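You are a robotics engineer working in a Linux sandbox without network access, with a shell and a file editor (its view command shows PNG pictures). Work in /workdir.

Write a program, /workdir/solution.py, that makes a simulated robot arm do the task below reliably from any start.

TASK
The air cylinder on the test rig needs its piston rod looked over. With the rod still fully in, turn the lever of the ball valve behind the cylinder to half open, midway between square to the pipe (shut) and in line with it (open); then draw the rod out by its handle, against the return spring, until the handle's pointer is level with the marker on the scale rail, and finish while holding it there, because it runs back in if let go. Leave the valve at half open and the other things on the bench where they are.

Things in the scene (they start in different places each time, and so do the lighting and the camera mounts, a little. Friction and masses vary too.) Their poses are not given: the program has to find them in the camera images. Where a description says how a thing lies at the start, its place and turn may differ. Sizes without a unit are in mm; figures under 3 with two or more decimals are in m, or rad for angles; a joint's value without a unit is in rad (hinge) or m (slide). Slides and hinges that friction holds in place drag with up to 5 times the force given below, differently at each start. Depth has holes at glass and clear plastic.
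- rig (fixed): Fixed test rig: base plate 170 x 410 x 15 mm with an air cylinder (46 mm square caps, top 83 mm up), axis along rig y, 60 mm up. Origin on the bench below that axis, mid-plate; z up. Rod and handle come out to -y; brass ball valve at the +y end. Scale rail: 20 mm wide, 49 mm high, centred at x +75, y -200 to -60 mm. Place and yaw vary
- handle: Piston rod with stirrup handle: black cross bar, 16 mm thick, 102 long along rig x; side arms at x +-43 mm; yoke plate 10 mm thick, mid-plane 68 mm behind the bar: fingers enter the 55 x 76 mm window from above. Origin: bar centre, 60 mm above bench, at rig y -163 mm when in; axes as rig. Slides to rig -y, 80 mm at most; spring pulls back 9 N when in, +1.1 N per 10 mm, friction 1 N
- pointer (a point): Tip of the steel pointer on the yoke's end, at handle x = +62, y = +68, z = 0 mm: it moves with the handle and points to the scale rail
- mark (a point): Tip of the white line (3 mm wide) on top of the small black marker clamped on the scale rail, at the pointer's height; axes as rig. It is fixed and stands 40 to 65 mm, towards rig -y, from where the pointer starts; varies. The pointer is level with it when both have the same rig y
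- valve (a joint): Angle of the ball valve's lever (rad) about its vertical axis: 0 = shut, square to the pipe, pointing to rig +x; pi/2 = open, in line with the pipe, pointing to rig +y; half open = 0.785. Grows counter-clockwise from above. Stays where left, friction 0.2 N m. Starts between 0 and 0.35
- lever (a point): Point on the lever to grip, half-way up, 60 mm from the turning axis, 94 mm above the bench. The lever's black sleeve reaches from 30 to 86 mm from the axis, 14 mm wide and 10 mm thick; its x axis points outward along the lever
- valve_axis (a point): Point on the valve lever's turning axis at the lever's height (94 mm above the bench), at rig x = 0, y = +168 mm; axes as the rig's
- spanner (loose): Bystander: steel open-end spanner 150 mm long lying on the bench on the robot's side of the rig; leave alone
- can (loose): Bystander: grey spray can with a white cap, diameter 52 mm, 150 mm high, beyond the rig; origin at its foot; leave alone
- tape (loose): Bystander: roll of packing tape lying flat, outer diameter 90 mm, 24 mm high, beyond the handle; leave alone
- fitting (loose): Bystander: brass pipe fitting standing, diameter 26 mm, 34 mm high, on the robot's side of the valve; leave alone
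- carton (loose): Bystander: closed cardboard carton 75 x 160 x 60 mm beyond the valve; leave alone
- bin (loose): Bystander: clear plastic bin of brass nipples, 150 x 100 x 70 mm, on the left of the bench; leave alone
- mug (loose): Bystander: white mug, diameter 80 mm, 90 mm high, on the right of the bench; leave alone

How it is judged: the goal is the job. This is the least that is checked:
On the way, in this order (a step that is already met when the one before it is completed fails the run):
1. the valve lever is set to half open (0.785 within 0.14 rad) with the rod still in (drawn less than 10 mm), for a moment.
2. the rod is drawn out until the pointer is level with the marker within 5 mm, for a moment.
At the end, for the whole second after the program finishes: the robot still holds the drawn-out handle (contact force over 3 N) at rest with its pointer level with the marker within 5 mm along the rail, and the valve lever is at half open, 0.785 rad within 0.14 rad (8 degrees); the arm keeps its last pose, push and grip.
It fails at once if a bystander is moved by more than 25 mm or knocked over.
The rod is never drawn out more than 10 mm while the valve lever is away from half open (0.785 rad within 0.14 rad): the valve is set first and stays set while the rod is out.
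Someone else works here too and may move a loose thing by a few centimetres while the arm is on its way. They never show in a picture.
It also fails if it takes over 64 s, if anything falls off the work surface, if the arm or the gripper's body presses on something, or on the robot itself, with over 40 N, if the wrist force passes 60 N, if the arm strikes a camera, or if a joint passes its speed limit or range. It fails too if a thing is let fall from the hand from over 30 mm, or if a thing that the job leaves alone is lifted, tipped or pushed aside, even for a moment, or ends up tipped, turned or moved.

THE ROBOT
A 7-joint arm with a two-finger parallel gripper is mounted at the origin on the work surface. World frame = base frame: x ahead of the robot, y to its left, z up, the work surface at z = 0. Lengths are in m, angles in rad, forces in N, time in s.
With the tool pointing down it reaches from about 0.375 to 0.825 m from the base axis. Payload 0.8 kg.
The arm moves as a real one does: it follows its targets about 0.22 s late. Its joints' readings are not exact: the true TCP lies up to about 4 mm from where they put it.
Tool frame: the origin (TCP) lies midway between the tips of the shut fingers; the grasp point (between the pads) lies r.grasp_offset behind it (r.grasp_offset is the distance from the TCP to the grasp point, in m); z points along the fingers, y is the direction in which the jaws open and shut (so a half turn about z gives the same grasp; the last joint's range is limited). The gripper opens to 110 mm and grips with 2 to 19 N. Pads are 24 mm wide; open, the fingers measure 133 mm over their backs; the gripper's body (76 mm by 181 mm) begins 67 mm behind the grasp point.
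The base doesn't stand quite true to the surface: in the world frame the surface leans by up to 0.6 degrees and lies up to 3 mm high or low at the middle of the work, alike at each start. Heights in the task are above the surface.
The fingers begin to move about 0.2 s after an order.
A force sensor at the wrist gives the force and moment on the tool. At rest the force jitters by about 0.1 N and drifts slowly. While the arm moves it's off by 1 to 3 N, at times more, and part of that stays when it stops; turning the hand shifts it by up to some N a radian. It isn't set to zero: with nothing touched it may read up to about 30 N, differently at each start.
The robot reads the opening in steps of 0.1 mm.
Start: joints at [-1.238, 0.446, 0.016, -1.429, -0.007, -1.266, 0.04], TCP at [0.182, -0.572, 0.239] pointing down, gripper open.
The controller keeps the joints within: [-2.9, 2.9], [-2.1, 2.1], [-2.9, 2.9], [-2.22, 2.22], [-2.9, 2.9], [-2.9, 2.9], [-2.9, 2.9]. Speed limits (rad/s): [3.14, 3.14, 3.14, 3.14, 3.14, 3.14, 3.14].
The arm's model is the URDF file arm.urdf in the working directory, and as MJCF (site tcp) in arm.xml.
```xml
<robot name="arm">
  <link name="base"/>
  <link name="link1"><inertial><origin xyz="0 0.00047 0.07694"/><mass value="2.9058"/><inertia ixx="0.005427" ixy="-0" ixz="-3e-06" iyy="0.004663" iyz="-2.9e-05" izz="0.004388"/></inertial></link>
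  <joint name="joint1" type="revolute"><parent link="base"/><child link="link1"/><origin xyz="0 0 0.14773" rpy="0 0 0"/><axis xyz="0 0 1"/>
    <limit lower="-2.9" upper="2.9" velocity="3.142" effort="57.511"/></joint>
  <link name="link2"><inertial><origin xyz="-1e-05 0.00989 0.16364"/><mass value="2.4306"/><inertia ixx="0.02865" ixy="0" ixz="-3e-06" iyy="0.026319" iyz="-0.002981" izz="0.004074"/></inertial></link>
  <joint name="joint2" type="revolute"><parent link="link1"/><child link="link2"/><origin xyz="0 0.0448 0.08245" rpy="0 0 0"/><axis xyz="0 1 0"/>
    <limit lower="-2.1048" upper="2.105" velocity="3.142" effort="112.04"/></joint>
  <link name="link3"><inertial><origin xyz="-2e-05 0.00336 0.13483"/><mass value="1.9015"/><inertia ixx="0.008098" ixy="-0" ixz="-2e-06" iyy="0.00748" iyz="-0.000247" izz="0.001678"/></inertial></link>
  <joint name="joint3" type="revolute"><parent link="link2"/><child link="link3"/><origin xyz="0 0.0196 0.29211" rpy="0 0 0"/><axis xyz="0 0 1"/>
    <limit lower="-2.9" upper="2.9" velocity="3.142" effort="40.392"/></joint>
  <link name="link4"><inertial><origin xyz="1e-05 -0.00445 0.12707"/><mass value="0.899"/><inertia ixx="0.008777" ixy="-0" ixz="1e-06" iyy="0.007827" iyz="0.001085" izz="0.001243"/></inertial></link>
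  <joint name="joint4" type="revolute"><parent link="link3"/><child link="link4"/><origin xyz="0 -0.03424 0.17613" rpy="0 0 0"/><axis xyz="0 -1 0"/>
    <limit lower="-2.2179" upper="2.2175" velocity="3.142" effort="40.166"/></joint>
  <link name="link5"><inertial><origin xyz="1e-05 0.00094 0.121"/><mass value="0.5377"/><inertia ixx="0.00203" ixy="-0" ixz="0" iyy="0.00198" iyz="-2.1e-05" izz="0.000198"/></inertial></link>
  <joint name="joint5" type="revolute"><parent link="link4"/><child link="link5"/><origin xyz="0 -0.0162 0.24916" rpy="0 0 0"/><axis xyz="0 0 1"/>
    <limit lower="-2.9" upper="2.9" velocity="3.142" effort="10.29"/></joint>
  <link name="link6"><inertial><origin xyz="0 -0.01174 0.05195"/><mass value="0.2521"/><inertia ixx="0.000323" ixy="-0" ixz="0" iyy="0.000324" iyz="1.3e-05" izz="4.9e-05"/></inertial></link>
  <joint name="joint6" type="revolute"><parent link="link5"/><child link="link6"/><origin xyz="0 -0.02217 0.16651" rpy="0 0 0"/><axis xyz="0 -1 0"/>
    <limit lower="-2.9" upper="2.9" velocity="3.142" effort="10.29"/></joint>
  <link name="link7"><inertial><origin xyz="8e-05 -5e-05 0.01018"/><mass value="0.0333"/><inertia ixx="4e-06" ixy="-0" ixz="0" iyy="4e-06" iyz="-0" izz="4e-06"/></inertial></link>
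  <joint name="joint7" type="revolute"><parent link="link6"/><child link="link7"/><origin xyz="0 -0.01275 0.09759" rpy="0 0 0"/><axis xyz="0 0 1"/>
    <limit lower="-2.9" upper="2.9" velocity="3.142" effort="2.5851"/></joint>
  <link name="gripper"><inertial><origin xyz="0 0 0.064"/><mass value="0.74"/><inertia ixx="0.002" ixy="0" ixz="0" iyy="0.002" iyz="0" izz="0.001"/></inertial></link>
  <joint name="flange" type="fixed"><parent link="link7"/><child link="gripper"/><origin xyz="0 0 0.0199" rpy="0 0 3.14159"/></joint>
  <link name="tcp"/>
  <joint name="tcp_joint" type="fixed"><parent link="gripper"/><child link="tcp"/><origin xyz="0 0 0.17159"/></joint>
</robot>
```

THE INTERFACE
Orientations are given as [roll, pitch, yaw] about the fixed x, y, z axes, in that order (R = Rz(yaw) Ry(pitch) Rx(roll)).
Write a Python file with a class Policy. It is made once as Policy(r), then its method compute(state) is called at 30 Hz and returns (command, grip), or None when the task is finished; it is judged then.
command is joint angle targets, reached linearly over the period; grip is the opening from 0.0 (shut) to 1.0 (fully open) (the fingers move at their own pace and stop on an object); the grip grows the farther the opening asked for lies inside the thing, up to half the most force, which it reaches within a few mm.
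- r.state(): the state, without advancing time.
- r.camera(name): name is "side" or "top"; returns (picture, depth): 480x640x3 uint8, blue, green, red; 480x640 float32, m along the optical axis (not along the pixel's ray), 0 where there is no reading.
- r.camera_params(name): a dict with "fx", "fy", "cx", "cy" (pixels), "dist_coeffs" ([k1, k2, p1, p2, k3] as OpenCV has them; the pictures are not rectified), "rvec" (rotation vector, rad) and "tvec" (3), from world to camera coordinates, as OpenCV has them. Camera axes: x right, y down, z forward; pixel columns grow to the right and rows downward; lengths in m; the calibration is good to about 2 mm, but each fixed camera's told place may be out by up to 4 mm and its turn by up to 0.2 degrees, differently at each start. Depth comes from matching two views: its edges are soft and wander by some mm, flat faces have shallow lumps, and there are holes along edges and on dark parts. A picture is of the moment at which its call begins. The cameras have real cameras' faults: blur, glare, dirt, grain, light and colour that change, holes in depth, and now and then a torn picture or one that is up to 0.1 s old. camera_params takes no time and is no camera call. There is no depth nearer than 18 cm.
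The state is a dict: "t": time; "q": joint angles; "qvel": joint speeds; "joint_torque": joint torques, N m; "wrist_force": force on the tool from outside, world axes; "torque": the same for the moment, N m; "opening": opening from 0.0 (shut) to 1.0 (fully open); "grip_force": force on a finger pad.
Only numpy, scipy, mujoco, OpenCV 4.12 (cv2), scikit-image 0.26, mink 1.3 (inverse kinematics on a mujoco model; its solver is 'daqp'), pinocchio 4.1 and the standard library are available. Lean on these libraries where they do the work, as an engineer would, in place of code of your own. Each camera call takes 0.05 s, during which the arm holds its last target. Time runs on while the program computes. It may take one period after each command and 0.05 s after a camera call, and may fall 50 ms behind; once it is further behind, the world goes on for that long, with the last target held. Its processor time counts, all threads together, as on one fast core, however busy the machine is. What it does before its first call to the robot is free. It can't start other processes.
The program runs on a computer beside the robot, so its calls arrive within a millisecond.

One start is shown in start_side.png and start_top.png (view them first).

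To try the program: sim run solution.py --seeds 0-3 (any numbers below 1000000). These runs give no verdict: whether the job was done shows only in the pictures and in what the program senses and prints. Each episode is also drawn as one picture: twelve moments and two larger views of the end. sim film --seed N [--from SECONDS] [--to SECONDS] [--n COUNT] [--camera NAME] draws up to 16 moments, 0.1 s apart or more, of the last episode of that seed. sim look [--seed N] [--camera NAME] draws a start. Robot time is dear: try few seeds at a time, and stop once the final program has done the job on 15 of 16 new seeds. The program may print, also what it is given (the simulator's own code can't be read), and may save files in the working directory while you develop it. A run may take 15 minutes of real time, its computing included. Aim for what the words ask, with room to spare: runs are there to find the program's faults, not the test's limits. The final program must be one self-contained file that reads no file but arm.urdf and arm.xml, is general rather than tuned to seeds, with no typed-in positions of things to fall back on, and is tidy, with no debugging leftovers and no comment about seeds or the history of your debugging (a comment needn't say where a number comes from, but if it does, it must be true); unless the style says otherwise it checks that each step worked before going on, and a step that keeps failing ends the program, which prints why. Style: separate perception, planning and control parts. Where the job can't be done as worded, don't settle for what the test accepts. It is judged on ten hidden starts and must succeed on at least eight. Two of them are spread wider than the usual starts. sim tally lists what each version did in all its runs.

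View /workdir/start_side.png

View /workdir/start_top.png

```bash
cd /workdir; ls -la; cat arm.xml; sim --help; nproc
```

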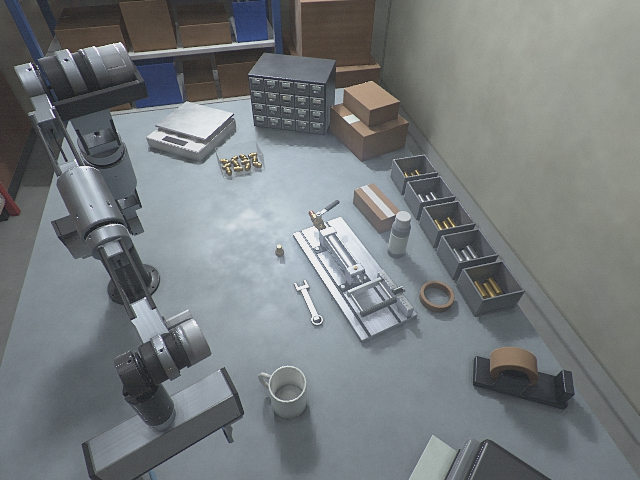

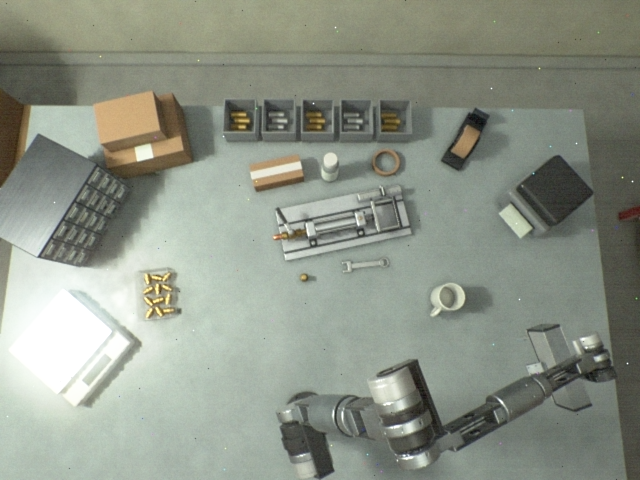

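```text
total 904
drwxr-xr-x  3 agent agent   4096 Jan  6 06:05 .
drwxr-xr-x 23 root  root    4096 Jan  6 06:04 ..
-rw-r--r--  1 agent agent   3439 Jan  1  1970 arm.urdf
-rw-r--r--  1 agent agent   2380 Jan  1  1970 arm.xml
drwxr-xr-x  2 agent agent   4096 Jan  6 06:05 pics
-rw-r--r--  1 agent agent 477990 Jan  1  1970 start_side.png
-rw-r--r--  1 agent agent 424936 Jan  1  1970 start_top.png
<mujoco model="arm">
  <compiler angle="radian" eulerseq="XYZ"/>
  <worldbody>
    <body name="link1" pos="0 0 0.14773" euler="0 0 0">
      <joint name="joint1" axis="0 0 1" range="-2.9 2.9" armature="0.985"/>
      <inertial pos="0 0.00047 0.07694" mass="2.9058" fullinertia="0.005427 0.004663 0.004388 -0 -3e-06 -2.9e-05"/>
      <body name="link2" pos="0 0.0448 0.08245" euler="0 0 0">
        <joint name="joint2" axis="0 1 0" range="-2.1048 2.105" armature="2.48"/>
        <inertial pos="-1e-05 0.00989 0.16364" mass="2.4306" fullinertia="0.02865 0.026319 0.004074 0 -3e-06 -0.002981"/>
        <body name="link3" pos="0 0.0196 0.29211" euler="0 0 0">
          <joint name="joint3" axis="0 0 1" range="-2.9 2.9" armature="0.626"/>
          <inertial pos="-2e-05 0.00336 0.13483" mass="1.9015" fullinertia="0.008098 0.00748 0.001678 -0 -2e-06 -0.000247"/>
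          <body name="link4" pos="0 -0.03424 0.17613" euler="0 0 0">
            <joint name="joint4" axis="0 -1 0" range="-2.2179 2.2175" armature="0.624"/>
            <inertial pos="1e-05 -0.00445 0.12707" mass="0.899" fullinertia="0.008777 0.007827 0.001243 -0 1e-06 0.001085"/>
            <body name="link5" pos="0 -0.0162 0.24916" euler="0 0 0">
              <joint name="joint5" axis="0 0 1" range="-2.9 2.9" armature="0.0406"/>
              <inertial pos="1e-05 0.00094 0.121" mass="0.5377" fullinertia="0.00203 0.00198 0.000198 -0 0 -2.1e-05"/>
              <body name="link6" pos="0 -0.02217 0.16651" euler="0 0 0">
                <joint name="joint6" axis="0 -1 0" range="-2.9 2.9" armature="0.0382"/>
                <inertial pos="0 -0.01174 0.05195" mass="0.2521" fullinertia="0.000323 0.000324 4.9e-05 -0 0 1.3e-05"/>
                <body name="link7" pos="0 -0.01275 0.09759" euler="0 0 0">
                  <joint name="joint7" axis="0 0 1" range="-2.9 2.9" armature="0.00488"/>
                  <inertial pos="8e-05 -5e-05 0.01018" mass="0.0333" fullinertia="4e-06 4e-06 4e-06 -0 0 -0"/>
                  <body name="gripper" pos="0 0 0.0199" euler="0 0 3.14159">
                    <inertial pos="0 0 0.064" mass="0.74" diaginertia="0.002 0.002 0.001"/>
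                    <site name="tcp" pos="0 0 0.17159"/>
                  </body>
                </body>
              </body>
            </body>
          </body>
        </body>
      </body>
    </body>
  </worldbody>
</mujoco>usage: sim [-h] {run,look,film,tally} ...

positional arguments:
  {run,look,film,tally}

options:
  -h, --help            show this help message and exit
4
```

```bash
cd /workdir; sim run --help; sim look --help; sim film --help; sim tally; mkdir -p data; cat > grab.py <<'E'
import numpy as np, pickle, time, os
class Policy:
    def __init__(s,r):
        s.r=r
    def compute(s,st):
        r=s.r
        d={'st':st,'go':r.grasp_offset}
        for c in ('top','side'):
            d[c+'_p']=r.camera_params(c); d[c]=[]
        for i in range(6):
            for c in ('top','side'):
                d[c].append(r.camera(c))
        n=len([f for f in os.listdir('data') if f.startswith('g')])
        pickle.dump(d,open(f'data/g{n}.pkl','wb'))
        print(n,st,r.grasp_offset,d['top_p'],d['side_p'],r.state()['t'])
        return None
E
sim run grab.py --seeds 0-3
```

```text
usage: sim run [-h] [--seeds SEEDS] [--film] program

positional arguments:
  program

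options:
  -h, --help     show this help message and exit
  --seeds SEEDS
  --film
usage: sim look [-h] [--seed SEED] [--camera CAMERA]

options:
  -h, --help       show this help message and exit
  --seed SEED
  --camera CAMERA
usage: sim film [-h] [--seed SEED] [--from START] [--to STOP] [--n N]
                [--camera CAMERA]

options:
  -h, --help       show this help message and exit
  --seed SEED
  --from START
  --to STOP
  --n N
  --camera CAMERA
no runs yet
seed 0: ran (1.9 s)
  peaks (forces smoothed over 0.04 s; joint_speed as a share of its limit): {'wrist_N': 0.07, 'joint_speed': 0.0}
  printed:
    2 {'t': 0.0, 'q': array([-1.23781427,  0.44684365,  0.01566557, -1.43009579, -0.00682847,
           -1.2661925 ,  0.0404038 ]), 'qvel': array([-0.00065785, -0.00051016, -0.00088378,  0.00013149,  0.00029837,
            0.00066147,  0.000117  ]), 'joint_torque': array([ 1.33907540e-01, -2.11895238e+01, -5.22927951e-01,  6.88964055e+00,
           -3.24029201e-01, -2.89464992e-02,  3.55173795e-03]), 'wrist_force': array([  9.7342924 ,  18.90310614, -31.67506414]), 'torque': array([ 0.6281735 , -0.03531845,  0.16936598]), 'grip_force': 0.0, 'opening': 1.0006372906045156} 0.0115 {'fx': 432.27, 'fy': 431.83, 'cx': 321.58, 'cy': 240.52, 'dist_coeffs': array([-5.334e-02,  6.130e-02,  9.000e-05,  2.300e-04, -2.032e-02]), 'rvec': array([ 2.13090359, -2.14185803,  0.19223925]), 'tvec': array([-0.05011987,  0.51700324,  1.28032263])} {'fx': 412.8933333333333, 'fy': 412.8933333333333, 'cx': 319.5, 'cy': 239.5, 'dist_coeffs': array([-0.,  0.,  0.,  0.,  0.]), 'rvec': array([ 2.3987687 , -0.30849127,  0.1215358 ]), 'tvec': array([-0.5093149 ,  0.11476788,  1.14511423])} 0.6
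seed 1: ran (1.9 s)
  peaks (forces smoothed over 0.04 s; joint_speed as a share of its limit): {'wrist_N': 0.07, 'joint_speed': 0.0}
  printed:
    3 {'t': 0.0, 'q': array([-1.23781157,  0.44684613,  0.0156618 , -1.43009849, -0.0068277 ,
           -1.26618535,  0.04039845]), 'qvel': array([-0.00055096, -0.00023871,  0.00051075,  0.00076382,  0.00039012,
            0.00010665,  0.00032641]), 'joint_torque': array([ 1.34420714e-01, -2.11857053e+01, -5.21092260e-01,  6.89418605e+00,
           -3.20627732e-01, -2.74799290e-02,  3.49195057e-03]), 'wrist_force': array([  2.86852654, -17.88270869,  -8.16411557]), 'torque': array([ 0.04746891, -0.02371263,  0.04627108]), 'grip_force': 0.0, 'opening': 1.0006372906045156} 0.0115 {'fx': 432.27, 'fy': 431.83, 'cx': 321.58, 'cy': 240.52, 'dist_coeffs': array([-5.334e-02,  6.130e-02,  9.000e-05,  2.300e-04, -2.032e-02]), 'rvec': array([ 2.10972302, -2.15152677,  0.19556629]), 'tvec': array([-0.02964243,  0.51602984,  1.30167553])} {'fx': 412.8933333333333, 'fy': 412.8933333333333, 'cx': 319.5, 'cy': 239.5, 'dist_coeffs': array([-0.,  0.,  0.,  0.,  0.]), 'rvec': array([ 2.40233395, -0.35128572,  0.10205966]), 'tvec': array([-0.49850098,  0.14038845,  1.14856795])} 0.6
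seed 2: ran (1.9 s)
  peaks (forces smoothed over 0.04 s; joint_speed as a share of its limit): {'wrist_N': 0.07, 'joint_speed': 0.0}
  printed:
    1 {'t': 0.0, 'q': array([-1.23780793,  0.44684622,  0.01566354, -1.43009605, -0.00683065,
           -1.26618318,  0.04040026]), 'qvel': array([ 5.28730519e-04,  5.29279971e-05,  1.59602782e-04, -4.01387838e-04,
            2.99891024e-04, -2.66306527e-04,  1.00467942e-04]), 'joint_torque': array([ 1.33838653e-01, -2.11892102e+01, -5.26799306e-01,  6.88959890e+00,
           -3.22983083e-01, -2.86873433e-02, -5.78569904e-04]), 'wrist_force': array([ -0.72607527,  -6.92802863, -27.14591212]), 'torque': array([ 0.14511342, -0.40523562,  0.0977592 ]), 'grip_force': 0.0, 'opening': 1.0006372906045156} 0.0115 {'fx': 432.27, 'fy': 431.83, 'cx': 321.58, 'cy': 240.52, 'dist_coeffs': array([-5.334e-02,  6.130e-02,  9.000e-05,  2.300e-04, -2.032e-02]), 'rvec': array([ 2.16364735, -2.12572282,  0.21932151]), 'tvec': array([-0.06103071,  0.51864928,  1.30440115])} {'fx': 412.8933333333333, 'fy': 412.8933333333333, 'cx': 319.5, 'cy': 239.5, 'dist_coeffs': array([-0.,  0.,  0.,  0.,  0.]), 'rvec': array([ 2.42865771, -0.33945398,  0.13096542]), 'tvec': array([-0.51836931,  0.11971632,  1.15690202])} 0.6
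seed 3: ran (1.9 s)
  peaks (forces smoothed over 0.04 s; joint_speed as a share of its limit): {'wrist_N': 0.07, 'joint_speed': 0.0}
  printed:
    0 {'t': 0.0, 'q': array([-1.23781055,  0.44684573,  0.01566084, -1.43009635, -0.00682406,
           -1.26618677,  0.04040111]), 'qvel': array([ 1.47192671e-04,  1.97186666e-04, -4.22678356e-04, -2.31203220e-04,
           -5.42324138e-05, -8.92910822e-04,  5.14843022e-06]), 'joint_torque': array([ 1.37715423e-01, -2.11875796e+01, -5.24805711e-01,  6.88611165e+00,
           -3.23082357e-01, -2.64709920e-02,  4.28888715e-03]), 'wrist_force': array([ 8.88036214, -0.10943036,  0.68531567]), 'torque': array([-0.01016475, -0.11884744,  0.06556608]), 'grip_force': 0.0, 'opening': 1.0006372906045156} 0.0115 {'fx': 432.27, 'fy': 431.83, 'cx': 321.58, 'cy': 240.52, 'dist_coeffs': array([-5.334e-02,  6.130e-02,  9.000e-05,  2.300e-04, -2.032e-02]), 'rvec': array([ 2.16927542, -2.11969531,  0.15646132]), 'tvec': array([-0.03700284,  0.49742085,  1.31821008])} {'fx': 412.8933333333333, 'fy': 412.8933333333333, 'cx': 319.5, 'cy': 239.5, 'dist_coeffs': array([-0.,  0.,  0.,  0.,  0.]), 'rvec': array([ 2.40620158, -0.32804284,  0.12907805]), 'tvec': array([-0.49554894,  0.12120159,  1.12990002])} 0.6
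4 run
```

```bash
cd /workdir; ls pics; cat > view.py <<'E'
import numpy as np, pickle, cv2,sys
def crop(d,c,P=(0.58,0,0.05),h=70,w=100):
    p=d[c+'_p'];K=np.array([[p['fx'],0,p['cx']],[0,p['fy'],p['cy']],[0,0,1]])
    u,v=cv2.projectPoints(np.array([P],float),p['rvec'],p['tvec'],K,p['dist_coeffs'])[0].ravel().astype(int)
    return slice(v-h,v+h),slice(u-w,u+w)
for n in range(4):
    d=pickle.load(open(f'data/g{n}.pkl','rb'))
    rows=[]
    for c in ('top','side'):
        s=crop(d,c,h=80,w=100)
        im=np.mean([f[0] for f in d[c]],0).astype(np.uint8)[s]
        p=d[c+'_p'];R=cv2.Rodrigues(p['rvec'])[0];print(-R.T@p['tvec'])
        K=np.array([[p['fx'],0,p['cx']],[0,p['fy'],p['cy']],[0,0,1]])
        uv=np.stack(np.meshgrid(np.arange(640.),np.arange(480.)),-1).reshape(-1,1,2)
        xy=cv2.undistortPoints(uv,K,p['dist_coeffs']).reshape(480,640,2)
        D=d[c][0][1]
        P=(np.dstack([xy*D[...,None],D])-p['tvec'])@R
        z=cv2.applyColorMap(np.clip((P[...,2]+.01)/.12*255,0,255).astype(np.uint8),cv2.COLORMAP_TURBO);z[D==0]=0
        rows.append(np.hstack([cv2.resize(im,None,fx=4,fy=4,interpolation=cv2.INTER_CUBIC),cv2.resize(z[s],None,fx=4,fy=4,interpolation=0)]))
    cv2.imwrite(f'v{n}.png',np.vstack(rows))
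E
python3 view.py
```

View /workdir/v0.png

View /workdir/v1.png

```text
[ 0.29997988 -0.02936439  1.37681674]
[ 0.29782734 -0.7596404   0.93336916]
[ 0.28671023 -0.0124511   1.3754368 ]
[ 0.3136577  -0.76409132  0.96914619]
[ 0.29193023 -0.04035965  1.34988082]
[ 0.31823768 -0.78157562  0.93366175]
[ 0.27701824 -0.03038375  1.37253866]
[ 0.31782372 -0.76694006  0.9477402 ]
```

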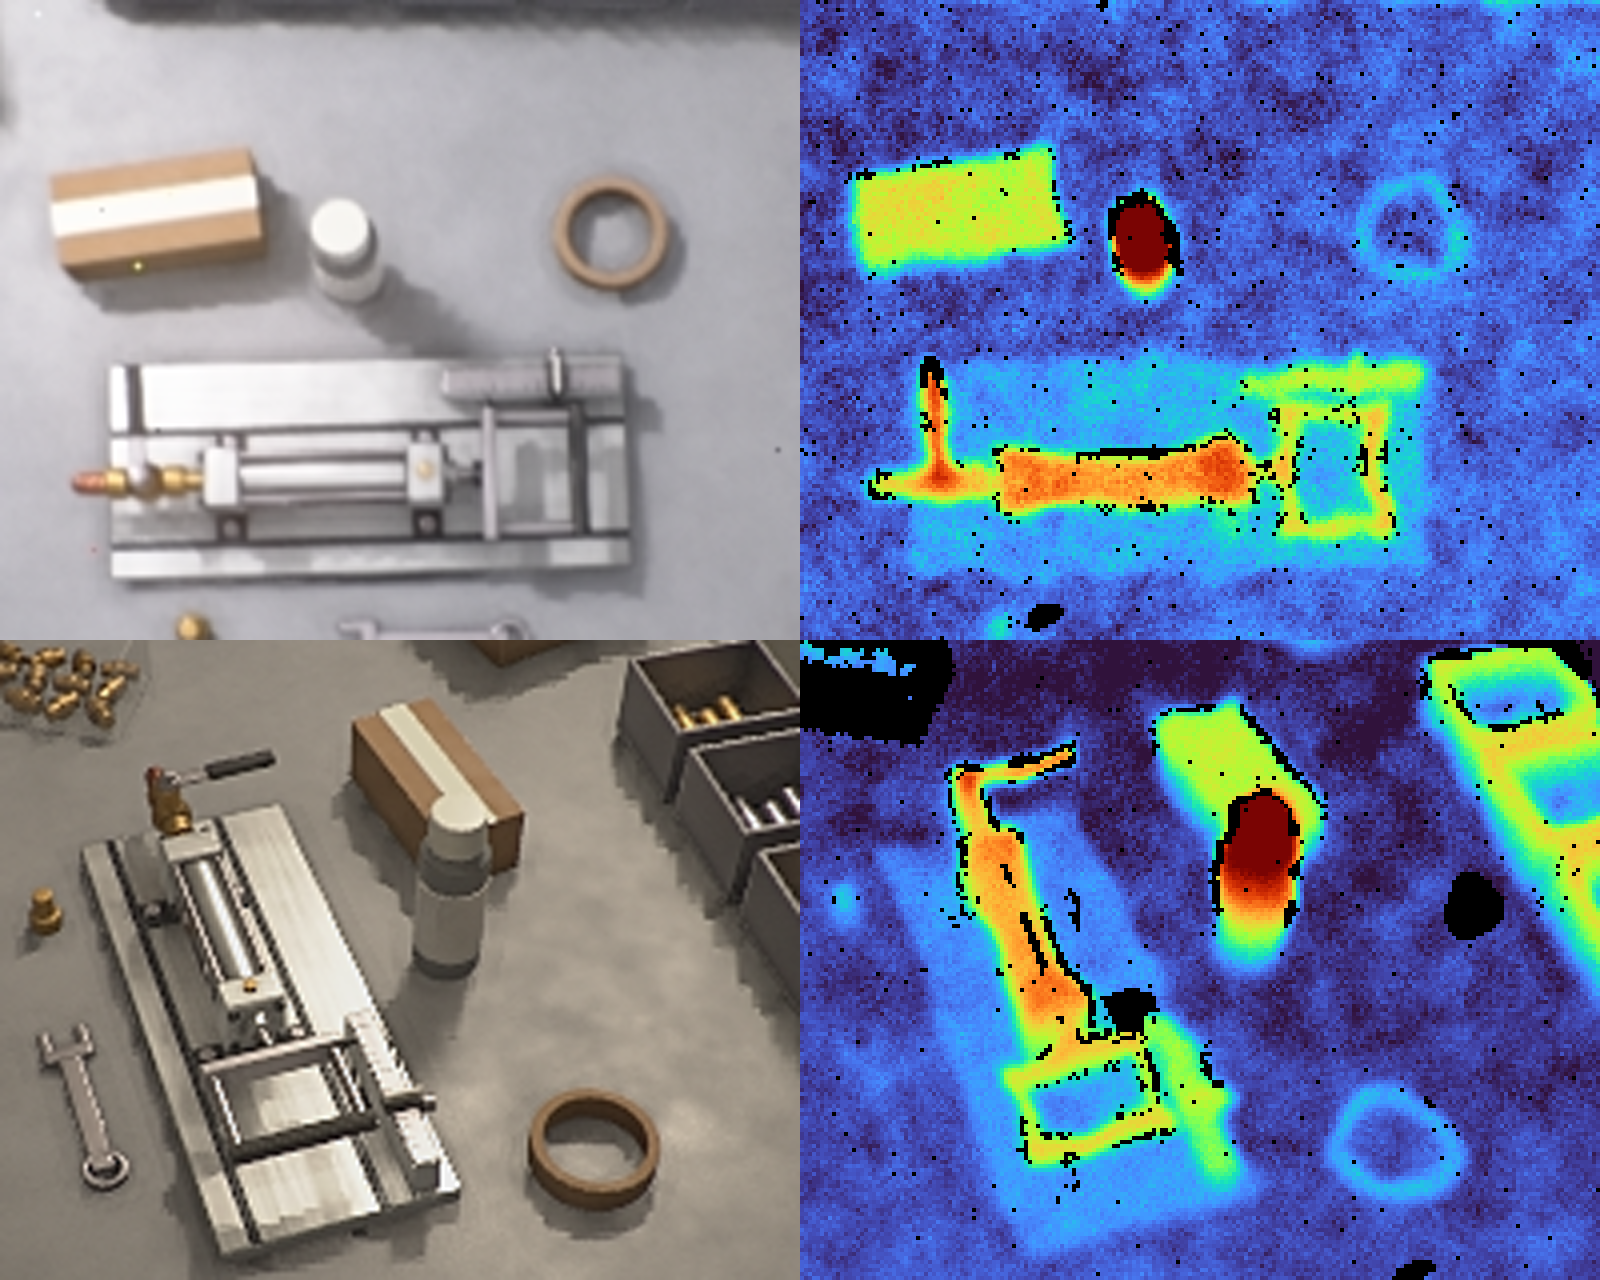

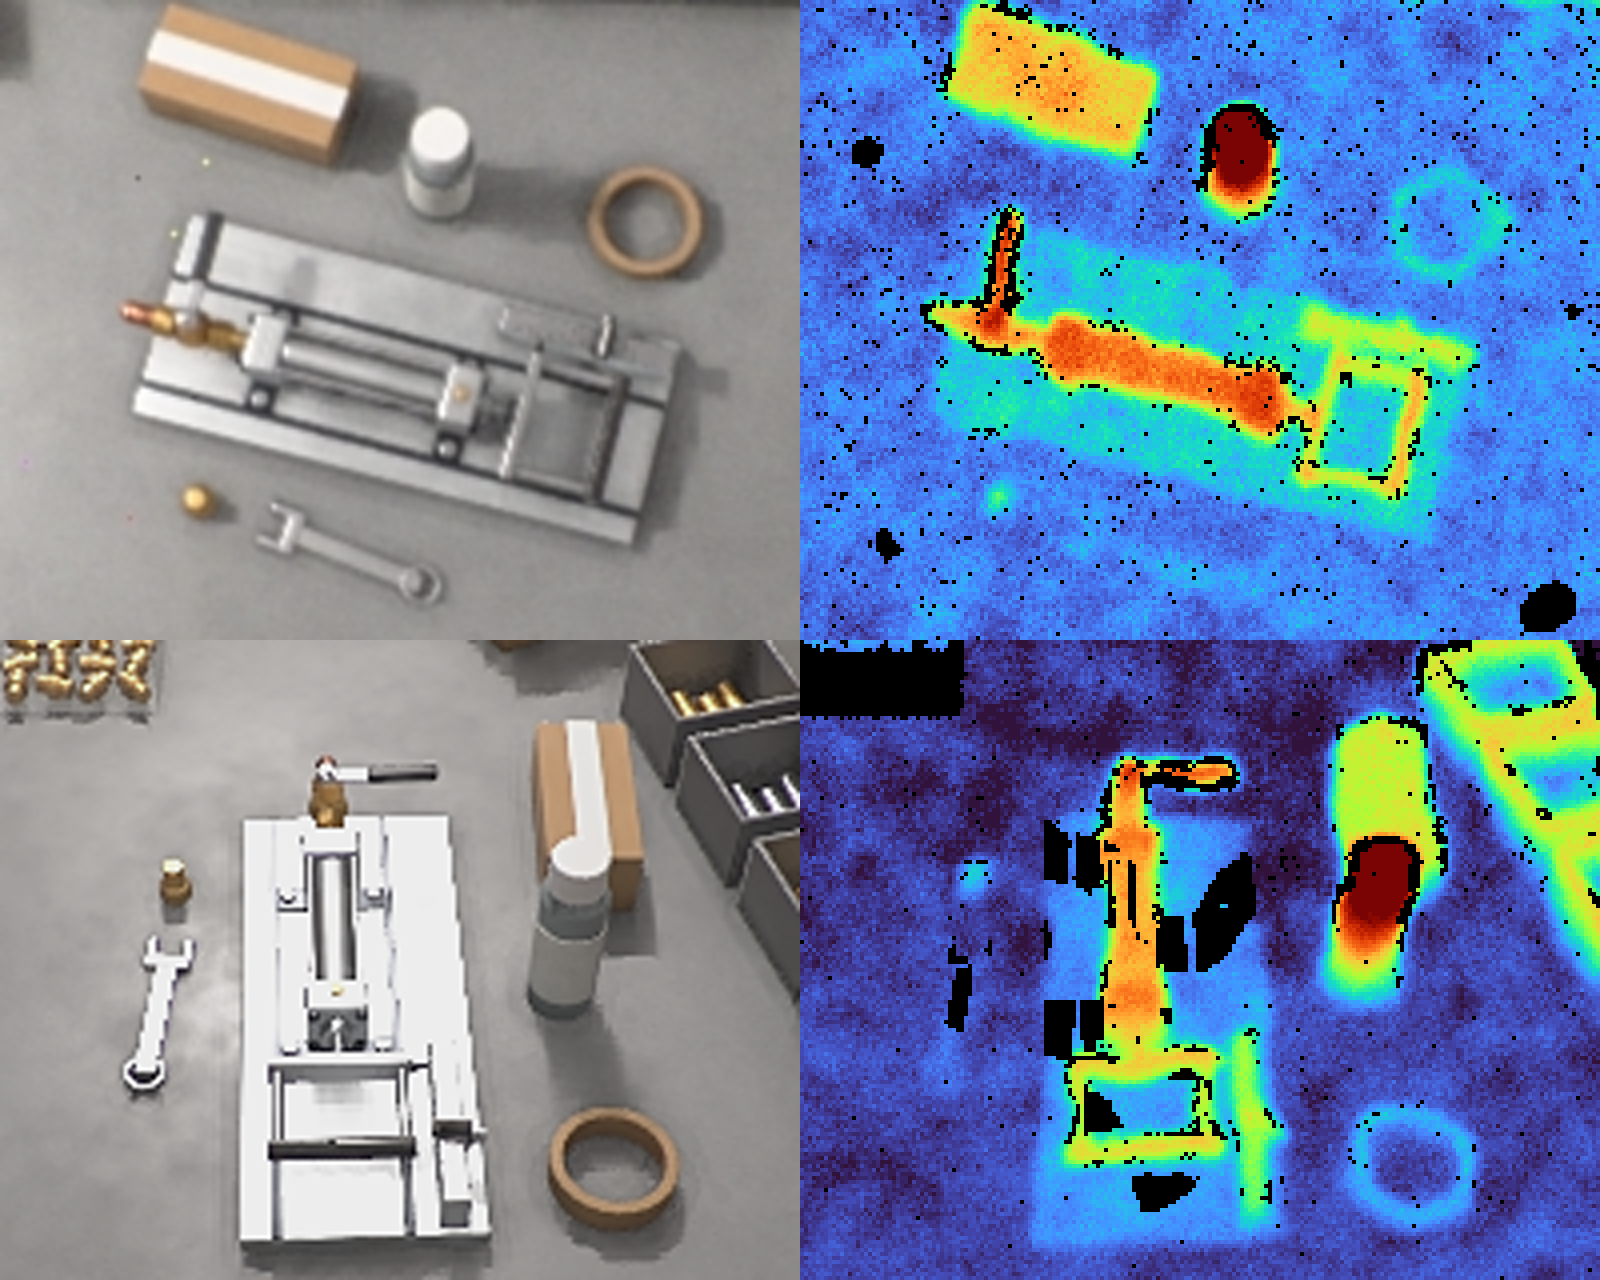

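View /workdir/v2.png

View /workdir/v3.png

```bash
cd /workdir; sim look --seed 5; sim look --seed 5 --camera top; ls -la pics; sim tally
```

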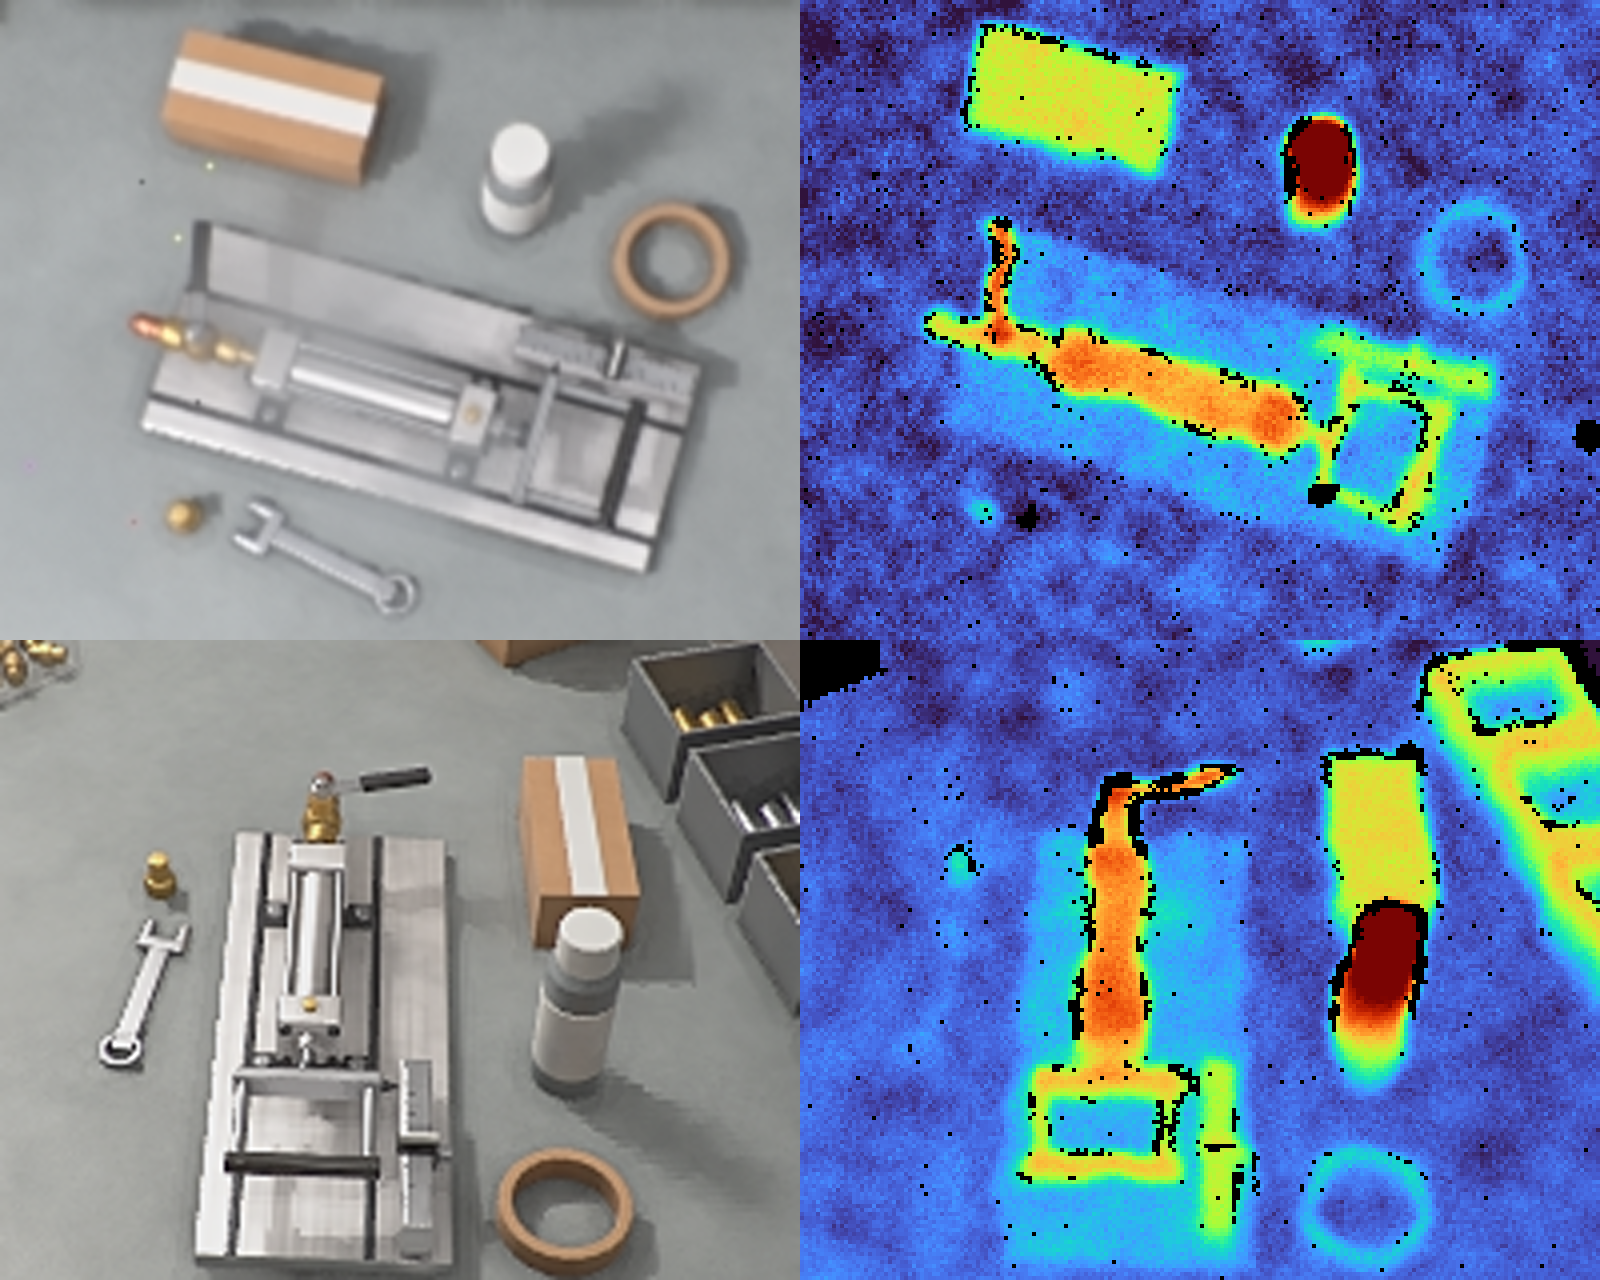

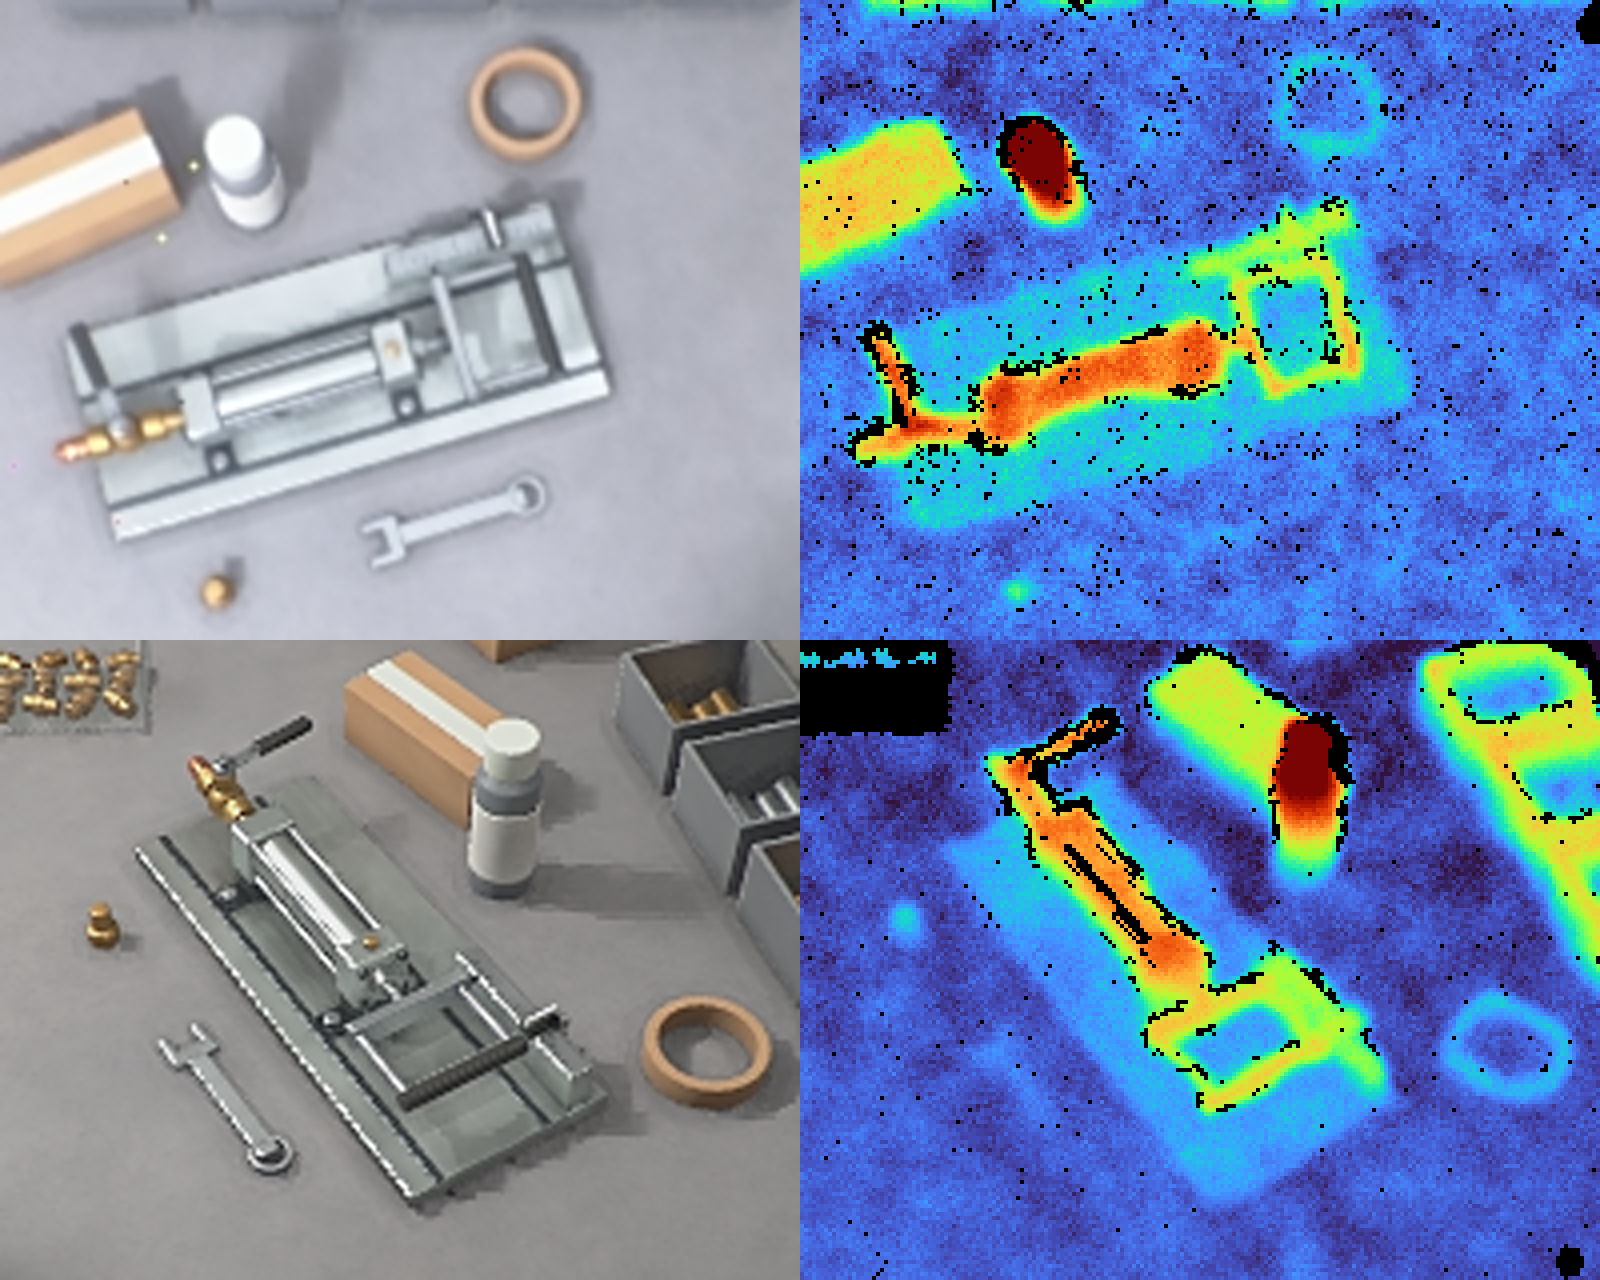

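```text
picture: /workdir/pics/look_1.png
picture: /workdir/pics/look_2.png
total 864
drwxr-xr-x 2 agent agent   4096 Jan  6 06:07 .
drwxr-xr-x 4 agent agent   4096 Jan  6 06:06 ..
-rw-r--r-- 1 agent agent 525511 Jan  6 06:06 look_1.png
-rw-r--r-- 1 agent agent 345919 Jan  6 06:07 look_2.png
version 1, grab.py: 4 runs, on seeds 0-3; peak wrist force 0 N, highest fall 0 mm, largest shift of a thing to be left alone 0 mm
The program as it stands hasn't run.
```

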